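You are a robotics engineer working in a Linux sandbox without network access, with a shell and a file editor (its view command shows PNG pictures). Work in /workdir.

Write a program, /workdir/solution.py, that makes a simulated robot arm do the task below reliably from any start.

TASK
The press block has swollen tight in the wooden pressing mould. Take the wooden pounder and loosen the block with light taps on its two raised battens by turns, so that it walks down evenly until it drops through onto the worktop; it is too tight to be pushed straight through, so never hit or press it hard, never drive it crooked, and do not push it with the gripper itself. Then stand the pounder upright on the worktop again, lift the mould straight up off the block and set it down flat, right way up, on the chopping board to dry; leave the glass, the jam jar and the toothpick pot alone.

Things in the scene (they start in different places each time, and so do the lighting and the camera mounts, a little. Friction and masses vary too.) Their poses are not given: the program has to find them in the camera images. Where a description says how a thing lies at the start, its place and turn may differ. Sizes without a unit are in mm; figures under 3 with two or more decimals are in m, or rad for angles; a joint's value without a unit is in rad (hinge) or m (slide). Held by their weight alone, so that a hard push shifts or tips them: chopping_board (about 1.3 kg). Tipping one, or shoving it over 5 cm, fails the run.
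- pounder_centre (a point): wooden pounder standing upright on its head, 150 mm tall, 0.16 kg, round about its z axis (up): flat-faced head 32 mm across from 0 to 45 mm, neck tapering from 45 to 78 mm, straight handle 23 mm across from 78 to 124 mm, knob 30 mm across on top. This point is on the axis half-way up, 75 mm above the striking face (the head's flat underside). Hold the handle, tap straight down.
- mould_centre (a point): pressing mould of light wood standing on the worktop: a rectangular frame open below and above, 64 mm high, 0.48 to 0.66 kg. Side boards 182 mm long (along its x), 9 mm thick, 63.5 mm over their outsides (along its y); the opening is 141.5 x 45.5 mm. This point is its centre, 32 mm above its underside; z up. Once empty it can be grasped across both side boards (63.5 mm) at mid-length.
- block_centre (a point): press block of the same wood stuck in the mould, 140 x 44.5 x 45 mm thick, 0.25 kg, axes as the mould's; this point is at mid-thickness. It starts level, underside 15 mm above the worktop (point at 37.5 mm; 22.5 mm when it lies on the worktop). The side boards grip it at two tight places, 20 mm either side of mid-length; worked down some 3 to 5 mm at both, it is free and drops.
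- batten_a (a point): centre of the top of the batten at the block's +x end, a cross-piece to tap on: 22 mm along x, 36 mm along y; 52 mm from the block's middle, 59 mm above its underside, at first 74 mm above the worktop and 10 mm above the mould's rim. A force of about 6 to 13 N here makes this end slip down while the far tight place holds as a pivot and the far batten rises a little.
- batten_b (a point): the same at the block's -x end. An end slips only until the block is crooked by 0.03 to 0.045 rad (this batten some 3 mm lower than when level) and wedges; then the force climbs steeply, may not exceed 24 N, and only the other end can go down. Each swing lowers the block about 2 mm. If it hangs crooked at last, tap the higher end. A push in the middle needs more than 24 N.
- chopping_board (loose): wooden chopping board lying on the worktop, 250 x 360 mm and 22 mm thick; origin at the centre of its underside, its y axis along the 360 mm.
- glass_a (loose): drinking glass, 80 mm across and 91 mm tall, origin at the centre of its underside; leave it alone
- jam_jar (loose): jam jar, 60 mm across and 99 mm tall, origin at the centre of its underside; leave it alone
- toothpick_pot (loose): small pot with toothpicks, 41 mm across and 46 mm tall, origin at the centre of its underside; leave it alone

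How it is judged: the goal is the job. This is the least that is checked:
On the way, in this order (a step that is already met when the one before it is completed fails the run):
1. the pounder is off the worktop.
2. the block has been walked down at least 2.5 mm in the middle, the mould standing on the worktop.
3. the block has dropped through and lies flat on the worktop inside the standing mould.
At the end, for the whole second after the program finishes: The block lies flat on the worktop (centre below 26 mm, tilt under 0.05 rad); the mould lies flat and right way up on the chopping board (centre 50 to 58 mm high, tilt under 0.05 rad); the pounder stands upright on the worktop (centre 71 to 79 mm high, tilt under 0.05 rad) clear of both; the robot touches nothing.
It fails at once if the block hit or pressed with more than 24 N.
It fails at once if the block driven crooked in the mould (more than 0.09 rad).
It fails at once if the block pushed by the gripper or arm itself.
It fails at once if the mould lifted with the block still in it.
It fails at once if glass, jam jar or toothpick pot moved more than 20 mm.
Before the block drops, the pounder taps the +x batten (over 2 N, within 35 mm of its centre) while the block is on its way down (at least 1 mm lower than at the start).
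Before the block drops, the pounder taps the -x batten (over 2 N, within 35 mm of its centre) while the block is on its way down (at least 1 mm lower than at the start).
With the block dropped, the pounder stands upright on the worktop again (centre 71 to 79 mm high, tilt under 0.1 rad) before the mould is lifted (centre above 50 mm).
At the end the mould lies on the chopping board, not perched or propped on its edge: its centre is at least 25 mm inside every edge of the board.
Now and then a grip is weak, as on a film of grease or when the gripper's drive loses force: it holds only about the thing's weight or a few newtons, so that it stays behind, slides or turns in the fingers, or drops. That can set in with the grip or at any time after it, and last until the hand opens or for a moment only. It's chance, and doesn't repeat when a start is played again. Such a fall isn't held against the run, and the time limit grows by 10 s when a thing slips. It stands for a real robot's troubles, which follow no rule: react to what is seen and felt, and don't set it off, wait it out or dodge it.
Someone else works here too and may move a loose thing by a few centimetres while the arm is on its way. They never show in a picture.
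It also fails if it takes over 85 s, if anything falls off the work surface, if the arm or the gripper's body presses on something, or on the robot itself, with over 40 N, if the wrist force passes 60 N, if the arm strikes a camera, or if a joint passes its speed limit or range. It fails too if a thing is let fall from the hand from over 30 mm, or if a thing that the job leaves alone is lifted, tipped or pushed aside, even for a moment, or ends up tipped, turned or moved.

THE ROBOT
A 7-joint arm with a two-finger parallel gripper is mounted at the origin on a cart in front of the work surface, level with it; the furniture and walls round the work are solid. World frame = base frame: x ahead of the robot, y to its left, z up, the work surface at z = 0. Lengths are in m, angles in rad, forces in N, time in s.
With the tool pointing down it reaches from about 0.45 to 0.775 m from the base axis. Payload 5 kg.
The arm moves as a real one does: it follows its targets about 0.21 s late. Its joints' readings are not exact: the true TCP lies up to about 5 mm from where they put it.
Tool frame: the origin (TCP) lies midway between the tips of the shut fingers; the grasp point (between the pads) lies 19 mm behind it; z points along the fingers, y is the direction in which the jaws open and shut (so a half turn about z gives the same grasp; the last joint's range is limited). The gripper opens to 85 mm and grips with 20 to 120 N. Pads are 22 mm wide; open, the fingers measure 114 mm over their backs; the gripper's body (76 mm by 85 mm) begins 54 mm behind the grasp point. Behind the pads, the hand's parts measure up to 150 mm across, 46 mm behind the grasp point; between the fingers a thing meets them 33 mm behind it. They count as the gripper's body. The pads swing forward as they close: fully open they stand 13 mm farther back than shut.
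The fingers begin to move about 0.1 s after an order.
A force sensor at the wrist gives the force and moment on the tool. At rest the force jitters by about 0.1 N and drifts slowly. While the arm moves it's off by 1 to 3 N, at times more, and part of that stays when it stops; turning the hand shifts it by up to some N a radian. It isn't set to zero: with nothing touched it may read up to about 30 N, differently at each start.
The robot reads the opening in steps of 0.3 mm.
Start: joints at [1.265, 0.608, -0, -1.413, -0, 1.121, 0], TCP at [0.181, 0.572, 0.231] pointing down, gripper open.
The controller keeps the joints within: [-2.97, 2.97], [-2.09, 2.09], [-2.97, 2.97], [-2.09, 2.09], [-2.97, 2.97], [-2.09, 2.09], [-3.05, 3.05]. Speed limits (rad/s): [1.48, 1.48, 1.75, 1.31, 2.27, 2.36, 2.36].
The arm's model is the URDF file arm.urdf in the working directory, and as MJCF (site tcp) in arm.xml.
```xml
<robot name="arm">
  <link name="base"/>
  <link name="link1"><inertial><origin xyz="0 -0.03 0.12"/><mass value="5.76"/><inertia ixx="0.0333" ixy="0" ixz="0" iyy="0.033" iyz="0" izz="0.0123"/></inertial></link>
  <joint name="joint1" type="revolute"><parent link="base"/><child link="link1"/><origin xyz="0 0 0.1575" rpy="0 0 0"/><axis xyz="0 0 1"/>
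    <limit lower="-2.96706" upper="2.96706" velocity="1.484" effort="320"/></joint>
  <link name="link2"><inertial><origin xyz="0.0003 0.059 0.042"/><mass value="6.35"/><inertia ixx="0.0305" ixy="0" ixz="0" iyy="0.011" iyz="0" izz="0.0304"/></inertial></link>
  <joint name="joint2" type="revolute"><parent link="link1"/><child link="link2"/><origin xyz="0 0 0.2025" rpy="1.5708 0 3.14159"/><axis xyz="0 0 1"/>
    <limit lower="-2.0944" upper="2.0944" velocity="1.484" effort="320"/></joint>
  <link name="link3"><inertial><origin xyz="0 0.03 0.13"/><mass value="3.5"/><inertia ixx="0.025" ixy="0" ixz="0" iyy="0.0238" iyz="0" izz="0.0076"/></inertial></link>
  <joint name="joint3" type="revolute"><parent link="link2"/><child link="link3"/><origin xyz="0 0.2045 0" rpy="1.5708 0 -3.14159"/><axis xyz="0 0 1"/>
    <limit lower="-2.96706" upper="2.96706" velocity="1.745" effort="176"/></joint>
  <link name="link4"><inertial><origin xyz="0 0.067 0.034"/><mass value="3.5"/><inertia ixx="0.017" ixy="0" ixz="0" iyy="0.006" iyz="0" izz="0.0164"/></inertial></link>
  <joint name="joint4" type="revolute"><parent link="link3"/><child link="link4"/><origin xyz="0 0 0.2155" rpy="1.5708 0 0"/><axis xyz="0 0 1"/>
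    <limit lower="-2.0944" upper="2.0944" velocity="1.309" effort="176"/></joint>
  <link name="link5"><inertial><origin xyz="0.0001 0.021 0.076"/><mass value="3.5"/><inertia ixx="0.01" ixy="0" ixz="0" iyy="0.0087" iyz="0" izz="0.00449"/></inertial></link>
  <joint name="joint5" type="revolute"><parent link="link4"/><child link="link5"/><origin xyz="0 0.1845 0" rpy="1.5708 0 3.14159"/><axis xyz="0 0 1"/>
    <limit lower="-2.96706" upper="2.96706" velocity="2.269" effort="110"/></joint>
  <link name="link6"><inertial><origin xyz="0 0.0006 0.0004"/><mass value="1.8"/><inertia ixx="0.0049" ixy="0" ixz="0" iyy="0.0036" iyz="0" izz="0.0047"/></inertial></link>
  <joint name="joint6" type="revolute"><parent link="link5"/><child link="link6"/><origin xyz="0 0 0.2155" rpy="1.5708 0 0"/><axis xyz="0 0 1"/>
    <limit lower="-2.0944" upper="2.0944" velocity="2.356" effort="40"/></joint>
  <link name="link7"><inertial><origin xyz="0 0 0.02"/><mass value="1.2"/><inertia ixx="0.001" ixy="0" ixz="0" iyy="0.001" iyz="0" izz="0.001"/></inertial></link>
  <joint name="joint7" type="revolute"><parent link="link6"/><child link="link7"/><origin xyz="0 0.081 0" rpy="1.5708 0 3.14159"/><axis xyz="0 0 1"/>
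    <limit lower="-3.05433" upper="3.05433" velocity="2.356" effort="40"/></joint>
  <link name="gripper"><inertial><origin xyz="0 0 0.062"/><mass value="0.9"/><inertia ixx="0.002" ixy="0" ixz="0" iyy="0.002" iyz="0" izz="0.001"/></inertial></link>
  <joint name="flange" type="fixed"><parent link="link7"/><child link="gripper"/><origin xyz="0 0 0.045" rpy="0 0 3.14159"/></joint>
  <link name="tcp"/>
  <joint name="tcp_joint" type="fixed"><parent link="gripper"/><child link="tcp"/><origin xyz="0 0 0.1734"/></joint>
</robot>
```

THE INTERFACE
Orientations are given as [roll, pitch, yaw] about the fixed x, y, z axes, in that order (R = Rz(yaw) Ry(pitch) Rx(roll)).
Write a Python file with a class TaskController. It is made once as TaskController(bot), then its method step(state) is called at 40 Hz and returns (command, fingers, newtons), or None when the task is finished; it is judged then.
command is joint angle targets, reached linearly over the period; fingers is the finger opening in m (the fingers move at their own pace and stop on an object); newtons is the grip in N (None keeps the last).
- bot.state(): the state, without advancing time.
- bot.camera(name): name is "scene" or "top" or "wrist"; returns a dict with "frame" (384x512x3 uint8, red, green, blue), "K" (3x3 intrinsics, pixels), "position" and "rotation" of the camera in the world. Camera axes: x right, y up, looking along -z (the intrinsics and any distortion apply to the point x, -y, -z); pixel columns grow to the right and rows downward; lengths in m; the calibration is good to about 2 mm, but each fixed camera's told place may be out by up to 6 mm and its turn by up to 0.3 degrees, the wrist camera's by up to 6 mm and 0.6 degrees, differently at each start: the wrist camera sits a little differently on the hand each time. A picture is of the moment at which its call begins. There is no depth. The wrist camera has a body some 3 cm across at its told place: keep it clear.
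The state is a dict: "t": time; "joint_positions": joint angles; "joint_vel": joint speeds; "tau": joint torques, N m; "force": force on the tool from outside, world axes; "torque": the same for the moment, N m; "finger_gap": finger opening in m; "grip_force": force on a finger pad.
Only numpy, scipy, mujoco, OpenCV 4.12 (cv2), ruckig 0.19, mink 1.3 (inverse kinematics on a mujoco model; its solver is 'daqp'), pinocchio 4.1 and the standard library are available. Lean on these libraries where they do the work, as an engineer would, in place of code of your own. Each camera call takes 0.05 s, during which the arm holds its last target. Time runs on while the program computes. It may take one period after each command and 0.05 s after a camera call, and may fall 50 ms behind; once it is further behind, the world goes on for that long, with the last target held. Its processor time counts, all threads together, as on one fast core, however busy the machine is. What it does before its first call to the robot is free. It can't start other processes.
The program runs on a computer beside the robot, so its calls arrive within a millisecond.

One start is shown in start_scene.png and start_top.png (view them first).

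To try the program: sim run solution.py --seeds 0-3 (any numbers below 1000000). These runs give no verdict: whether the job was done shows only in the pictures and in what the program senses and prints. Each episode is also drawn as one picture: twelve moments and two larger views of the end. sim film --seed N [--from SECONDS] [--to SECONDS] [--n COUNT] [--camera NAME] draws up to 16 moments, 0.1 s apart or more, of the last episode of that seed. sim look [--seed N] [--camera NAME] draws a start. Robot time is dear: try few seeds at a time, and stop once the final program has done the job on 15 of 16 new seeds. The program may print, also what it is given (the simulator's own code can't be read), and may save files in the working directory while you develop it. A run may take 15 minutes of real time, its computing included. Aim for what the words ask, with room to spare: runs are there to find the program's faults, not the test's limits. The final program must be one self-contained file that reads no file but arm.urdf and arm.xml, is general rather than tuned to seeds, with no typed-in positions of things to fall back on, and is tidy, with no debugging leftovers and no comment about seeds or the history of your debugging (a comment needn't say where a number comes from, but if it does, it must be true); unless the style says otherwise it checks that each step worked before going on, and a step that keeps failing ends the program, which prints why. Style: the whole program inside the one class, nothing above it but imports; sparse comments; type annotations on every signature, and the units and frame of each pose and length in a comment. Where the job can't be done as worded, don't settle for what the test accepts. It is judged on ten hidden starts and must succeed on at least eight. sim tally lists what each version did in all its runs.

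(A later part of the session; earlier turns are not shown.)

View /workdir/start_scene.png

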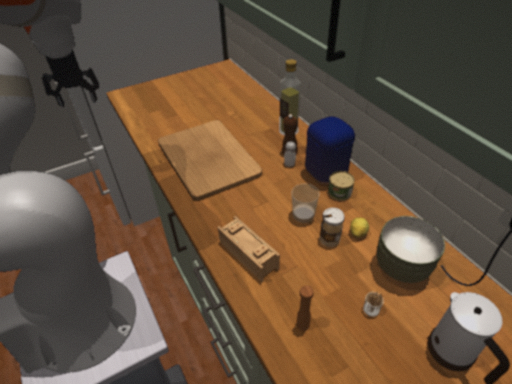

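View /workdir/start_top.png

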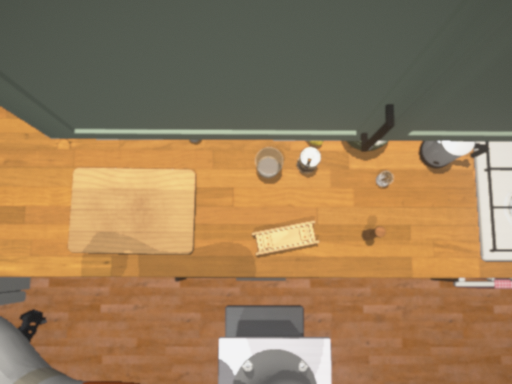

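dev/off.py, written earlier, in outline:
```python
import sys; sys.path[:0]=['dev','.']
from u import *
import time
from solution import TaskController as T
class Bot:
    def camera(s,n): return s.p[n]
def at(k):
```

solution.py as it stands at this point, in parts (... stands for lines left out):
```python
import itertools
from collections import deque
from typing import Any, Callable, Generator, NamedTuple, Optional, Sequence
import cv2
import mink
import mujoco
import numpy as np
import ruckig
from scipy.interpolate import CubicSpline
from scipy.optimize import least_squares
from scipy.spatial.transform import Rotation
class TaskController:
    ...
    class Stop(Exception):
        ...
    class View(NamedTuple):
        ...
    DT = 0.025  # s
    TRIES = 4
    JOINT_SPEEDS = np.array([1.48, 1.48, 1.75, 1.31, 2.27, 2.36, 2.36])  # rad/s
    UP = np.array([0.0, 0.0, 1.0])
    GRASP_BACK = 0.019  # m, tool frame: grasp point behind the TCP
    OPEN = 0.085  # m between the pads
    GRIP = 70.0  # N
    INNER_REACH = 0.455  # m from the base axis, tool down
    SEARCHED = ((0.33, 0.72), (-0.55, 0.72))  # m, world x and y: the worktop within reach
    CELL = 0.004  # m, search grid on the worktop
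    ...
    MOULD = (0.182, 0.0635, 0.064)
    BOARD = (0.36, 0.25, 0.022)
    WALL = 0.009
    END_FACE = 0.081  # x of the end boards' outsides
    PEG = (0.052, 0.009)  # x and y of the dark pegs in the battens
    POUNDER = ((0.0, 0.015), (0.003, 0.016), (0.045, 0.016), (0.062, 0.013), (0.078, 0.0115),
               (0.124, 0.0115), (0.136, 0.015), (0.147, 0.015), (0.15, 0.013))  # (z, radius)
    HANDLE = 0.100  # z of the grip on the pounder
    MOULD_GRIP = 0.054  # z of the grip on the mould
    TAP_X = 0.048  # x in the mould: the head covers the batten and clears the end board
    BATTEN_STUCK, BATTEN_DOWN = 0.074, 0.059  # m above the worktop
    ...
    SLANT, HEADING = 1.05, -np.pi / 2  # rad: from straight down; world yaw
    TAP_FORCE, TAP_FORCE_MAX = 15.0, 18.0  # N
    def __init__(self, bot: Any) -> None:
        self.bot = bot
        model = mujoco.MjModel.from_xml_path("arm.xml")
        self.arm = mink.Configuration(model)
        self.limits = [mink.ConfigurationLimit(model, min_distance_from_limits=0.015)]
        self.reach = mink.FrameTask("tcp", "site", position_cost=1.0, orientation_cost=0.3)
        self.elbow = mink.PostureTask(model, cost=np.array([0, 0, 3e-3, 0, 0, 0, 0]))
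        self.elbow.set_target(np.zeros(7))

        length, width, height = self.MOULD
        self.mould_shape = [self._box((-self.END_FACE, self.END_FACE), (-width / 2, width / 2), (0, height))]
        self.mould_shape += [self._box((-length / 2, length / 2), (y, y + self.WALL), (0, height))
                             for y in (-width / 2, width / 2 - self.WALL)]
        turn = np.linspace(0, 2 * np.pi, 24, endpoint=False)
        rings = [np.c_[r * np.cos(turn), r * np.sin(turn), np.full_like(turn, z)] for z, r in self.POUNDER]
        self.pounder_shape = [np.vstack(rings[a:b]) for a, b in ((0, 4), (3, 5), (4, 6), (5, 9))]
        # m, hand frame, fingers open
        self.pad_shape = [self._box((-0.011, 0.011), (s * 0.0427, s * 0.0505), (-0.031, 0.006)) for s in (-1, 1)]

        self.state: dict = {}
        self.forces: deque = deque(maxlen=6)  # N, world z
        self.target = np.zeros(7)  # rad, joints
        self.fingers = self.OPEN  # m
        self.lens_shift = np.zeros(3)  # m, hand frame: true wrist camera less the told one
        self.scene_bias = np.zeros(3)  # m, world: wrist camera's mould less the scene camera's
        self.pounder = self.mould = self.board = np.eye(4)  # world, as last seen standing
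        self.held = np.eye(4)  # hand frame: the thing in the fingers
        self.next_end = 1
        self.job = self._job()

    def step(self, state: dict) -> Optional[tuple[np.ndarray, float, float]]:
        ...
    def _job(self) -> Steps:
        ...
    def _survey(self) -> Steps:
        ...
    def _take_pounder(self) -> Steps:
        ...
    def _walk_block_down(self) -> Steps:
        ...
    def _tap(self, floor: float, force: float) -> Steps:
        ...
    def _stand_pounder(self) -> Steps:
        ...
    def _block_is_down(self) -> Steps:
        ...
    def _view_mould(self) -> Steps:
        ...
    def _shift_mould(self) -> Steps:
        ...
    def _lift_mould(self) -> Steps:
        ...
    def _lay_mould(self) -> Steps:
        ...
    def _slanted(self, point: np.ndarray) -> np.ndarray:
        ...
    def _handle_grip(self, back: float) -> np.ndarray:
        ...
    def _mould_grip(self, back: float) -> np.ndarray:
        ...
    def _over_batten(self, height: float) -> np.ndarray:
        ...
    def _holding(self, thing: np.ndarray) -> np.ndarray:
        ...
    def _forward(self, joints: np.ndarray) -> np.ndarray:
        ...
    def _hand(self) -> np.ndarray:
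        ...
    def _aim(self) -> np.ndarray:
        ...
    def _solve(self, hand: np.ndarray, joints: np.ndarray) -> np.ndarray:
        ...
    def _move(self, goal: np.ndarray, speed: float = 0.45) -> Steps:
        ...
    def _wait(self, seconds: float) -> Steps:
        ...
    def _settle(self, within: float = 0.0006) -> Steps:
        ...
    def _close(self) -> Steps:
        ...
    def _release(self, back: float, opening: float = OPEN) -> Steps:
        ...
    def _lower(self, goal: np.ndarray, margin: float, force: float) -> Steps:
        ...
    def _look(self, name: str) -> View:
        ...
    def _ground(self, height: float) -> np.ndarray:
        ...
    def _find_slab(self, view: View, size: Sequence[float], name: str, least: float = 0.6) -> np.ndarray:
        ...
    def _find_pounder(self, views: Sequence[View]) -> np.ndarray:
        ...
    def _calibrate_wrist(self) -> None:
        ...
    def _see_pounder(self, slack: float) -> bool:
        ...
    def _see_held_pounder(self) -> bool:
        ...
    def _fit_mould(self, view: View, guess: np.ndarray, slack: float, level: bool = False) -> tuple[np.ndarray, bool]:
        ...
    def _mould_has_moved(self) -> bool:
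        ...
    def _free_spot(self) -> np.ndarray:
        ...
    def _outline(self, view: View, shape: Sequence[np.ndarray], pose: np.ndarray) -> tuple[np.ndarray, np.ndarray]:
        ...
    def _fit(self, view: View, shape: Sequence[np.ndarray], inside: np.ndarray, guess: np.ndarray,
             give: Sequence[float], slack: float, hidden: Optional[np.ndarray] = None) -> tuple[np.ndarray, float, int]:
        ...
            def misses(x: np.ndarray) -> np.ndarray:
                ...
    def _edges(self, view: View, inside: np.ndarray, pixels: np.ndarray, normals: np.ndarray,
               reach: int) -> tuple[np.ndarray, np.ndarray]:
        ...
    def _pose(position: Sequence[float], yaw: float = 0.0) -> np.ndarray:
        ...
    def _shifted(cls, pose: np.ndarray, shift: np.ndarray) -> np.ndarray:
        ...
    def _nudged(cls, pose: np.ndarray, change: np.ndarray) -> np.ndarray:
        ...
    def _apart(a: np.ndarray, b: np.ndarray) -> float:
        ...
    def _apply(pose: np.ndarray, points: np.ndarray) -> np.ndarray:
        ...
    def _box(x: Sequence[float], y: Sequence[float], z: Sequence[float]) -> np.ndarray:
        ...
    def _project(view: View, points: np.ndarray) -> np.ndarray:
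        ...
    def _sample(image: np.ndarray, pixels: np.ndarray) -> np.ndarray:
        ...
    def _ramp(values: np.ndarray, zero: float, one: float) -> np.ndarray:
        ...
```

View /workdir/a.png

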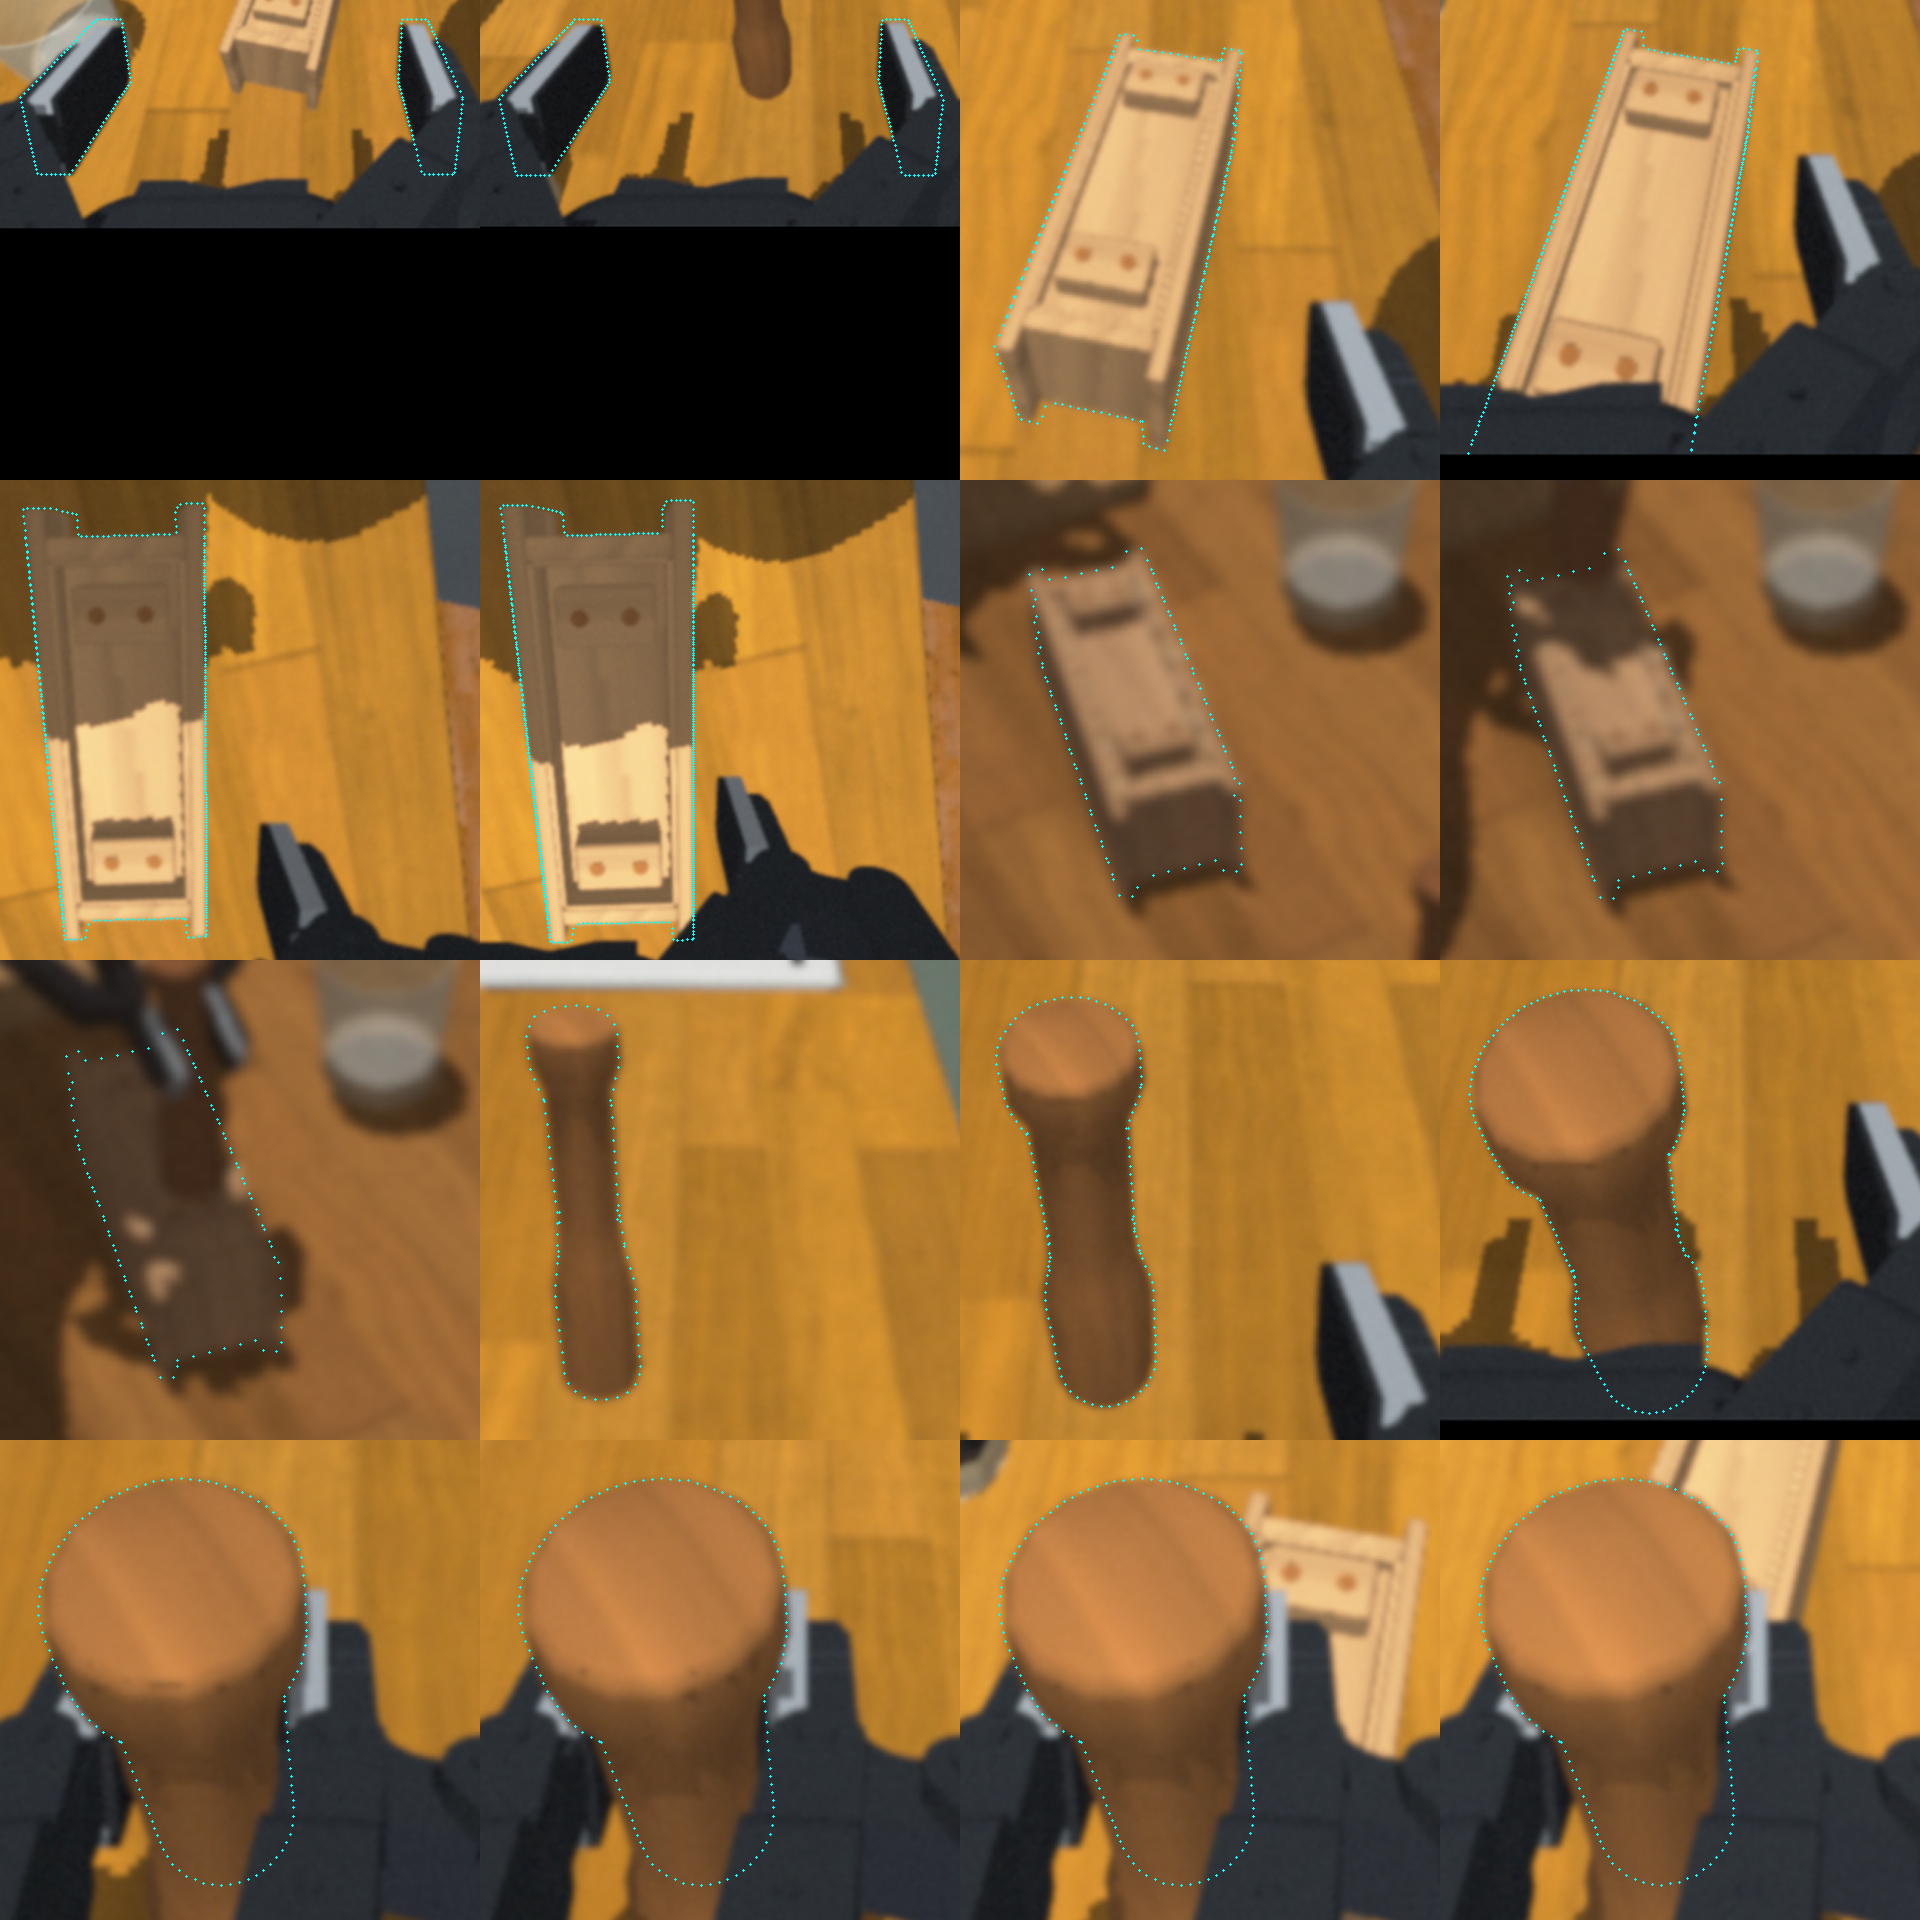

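```bash
cd /workdir && cat > dev/shape.py <<'E'
from off import *
from scipy.optimize import least_squares
cv2.setNumThreads(1)
at('pre'); v=c._look('wrist'); H=c._hand()
def pads(w,g,t): return [c._box((-w,w),(s*g,s*(g+t)),(-0.031,0.006)) for s in (-1,1)]
for w in (.009,.0095,.010,.0105,.011):
  for t in (.0065,.0075):
    print(w,t,end=''); r=c._fit(v,pads(w,.0427,t),v.grey,H,[.005]*3+[0]*3,.008); print('        ',-H[:3,:3].T@(r[0][:3,3]-H[:3,3])*1e3)
cv2.imwrite('a.png',np.vstack([np.hstack([cv2.resize(i[:240],None,fx=2,fy=2) for i in ims[k:k+2]]) for k in (2,4,8)]))
E
python3 dev/shape.py
```

View /workdir/a.png

```text
0.009 0.0065   fit [ 499.2 -147.1  138.8] yaw -1.570 match 0.39 n 61  79 ms
         [ 4.4787 -2.768   3.659 ]
0.009 0.0075   fit [ 499.5 -147.8  140.1] yaw -1.570 match 0.38 n 61  77 ms
         [ 2.9461 -2.4607  3.6637]
0.0095 0.0065   fit [ 499.2 -147.2  139.3] yaw -1.570 match 0.44 n 71  59 ms
         [ 3.9974 -2.7642  3.8298]
0.0095 0.0075   fit [ 499.2 -147.2  139.3] yaw -1.570 match 0.47 n 78  74 ms
         [ 3.8988 -2.6975  3.7732]
0.01 0.0065   fit [ 499.1 -147.1  139.7] yaw -1.570 match 0.48 n 79  67 ms
         [ 3.6049 -2.7819  4.0883]
0.01 0.0075   fit [ 499.3 -147.2  139.6] yaw -1.570 match 0.51 n 86  36 ms
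         [ 3.6763 -2.6597  4.0009]
0.0105 0.0065   fit [ 499.2 -147.   140.3] yaw -1.570 match 0.49 n 82  33 ms
         [ 3.203  -2.7493  4.4399]
0.0105 0.0075   fit [ 499.3 -147.   139.8] yaw -1.570 match 0.49 n 83  42 ms
         [ 3.6454 -2.6728  4.2083]
0.011 0.0065   fit [ 499.2 -147.2  140.2] yaw -1.570 match 0.46 n 78  55 ms
         [ 3.1192 -2.7029  4.2297]
0.011 0.0075   fit [ 499.2 -147.2  140.4] yaw -1.570 match 0.39 n 68  57 ms
         [ 3.0244 -2.695   4.3338]
```

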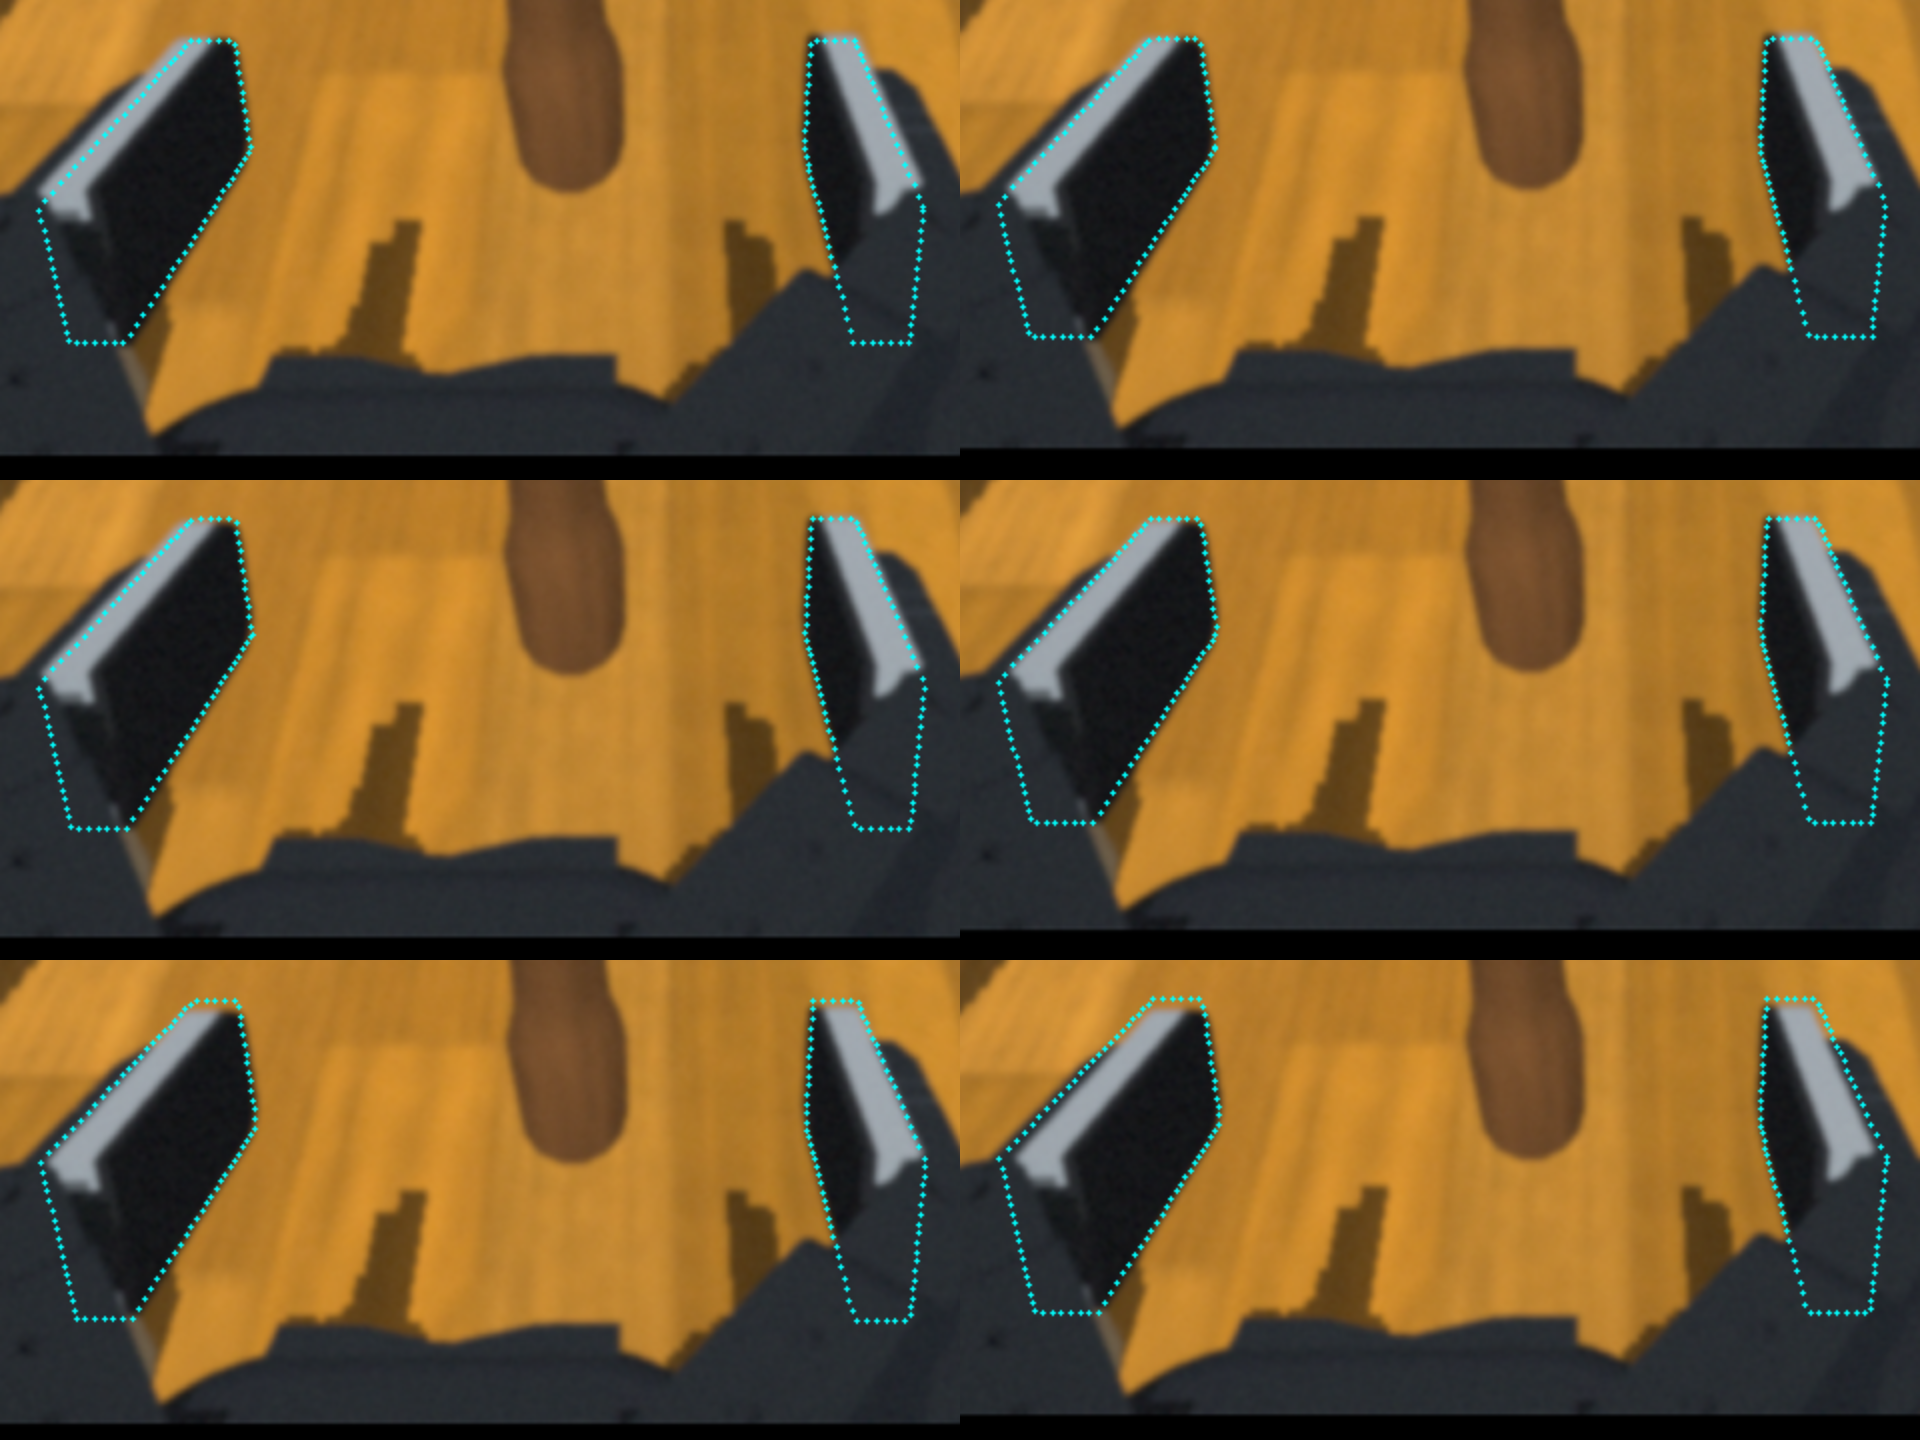

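```bash
cd /workdir && sed -i 's/self._box((-0.011, 0.011), (s \* 0.0427, s \* 0.0505)/self._box((-0.010, 0.010), (s * 0.0427, s * 0.0502)/' solution.py && cat > dev/shape.py <<'E'
from off import *
from scipy.optimize import least_squares
cv2.setNumThreads(1)
at('pre'); c._calibrate_wrist(); print(c.lens_shift)
c.pounder=c._pose([.505,-.215,-.003]); obs=[]
for k in ('m1','pre','at'):
    at(k); c._see_pounder(.02); v=c._look('wrist'); pts,n=c._outline(v,c.pounder_shape,c.pounder); px=c._project(v,c._apply(c.pounder,pts)); e,s=c._edges(v,v.brown,px,n,3)
    s&=c._sample(cv2.dilate(v.grey,np.ones((7,7))),e)<.3
    d=((e-px)*n).sum(1)*np.linalg.norm(c._apply(c.pounder,pts)-v.pose[:3,3],axis=1)/301*1e3
    print([(int(a*1e3),round(float(np.median(d[m])),2)) for a,b in zip(E:=[0,.002,.02,.04,.05,.06,.07,.08,.1,.12,.128,.134,.14,.148,.151],E[1:]) if (m:=s&(pts[:,2]>=a-1e-6)&(pts[:,2]<b)).any()])
    obs.append((v,pts[s],n[s],e[s]))
def res(x):
    o=[]
    for v,p,n,e in obs:
        q=p.copy(); r=np.linalg.norm(q[:,:2],axis=1,keepdims=True); q[:,:2]*=1+np.interp(p[:,2],[0,.003,.045,.062,.078,.124,.136,.147,.15],x[3:12])[:,None]*1e-3/r
        o.append(((c._project(v,q+[.505,-.215,0]+x[:3]*1e-3)-e)*n).sum(1))
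    return np.r_[np.concatenate(o),.1*x[3:]]
r=least_squares(res,np.zeros(12),loss='soft_l1',f_scale=.5); print(r.x,np.std(r.fun))
c.mould=c._pose([.478,.028,0],-1.78)
for k,h in (('m0',.074),('v1',.059)):
    at(k); v=c._look('wrist'); M,_=c._fit_mould(v,c.mould,.02)
    X,Y=np.mgrid[-.07:.07:.0005,-.02:.02:.0005]; b=c._sample(cv2.GaussianBlur(v.blue,(0,0),1.5),c._project(v,c._apply(M,np.dstack([X,Y,X*0+h]))))
    for sx in (-1,1):
        for sy in (-1,1):
            i=np.where((X*sx>.03)&(X*sx<.065)&(Y*sy>0)&(b>.05),b,9).argmin(); print(X.flat[i].round(4),Y.flat[i].round(4),end=' | ')
    print()
E
python3 dev/shape.py
```

```text
  File "/workdir/dev/shape.py", line 10
    print([(int(a*1e3),round(float(np.median(d[m])),2)) for a,b in zip(E:=[0,.002,.02,.04,.05,.06,.07,.08,.1,.12,.128,.134,.14,.148,.151],E[1:]) if (m:=s&(pts[:,2]>=a-1e-6)&(pts[:,2]<b)).any()])
                                                                       ^^^^^^^^^^^^^^^^^^^^^^^^^^^^^^^^^^^^^^^^^^^^^^^^^^^^^^^^^^^^^^^^^^
SyntaxError: assignment expression cannot be used in a comprehension iterable expression
```

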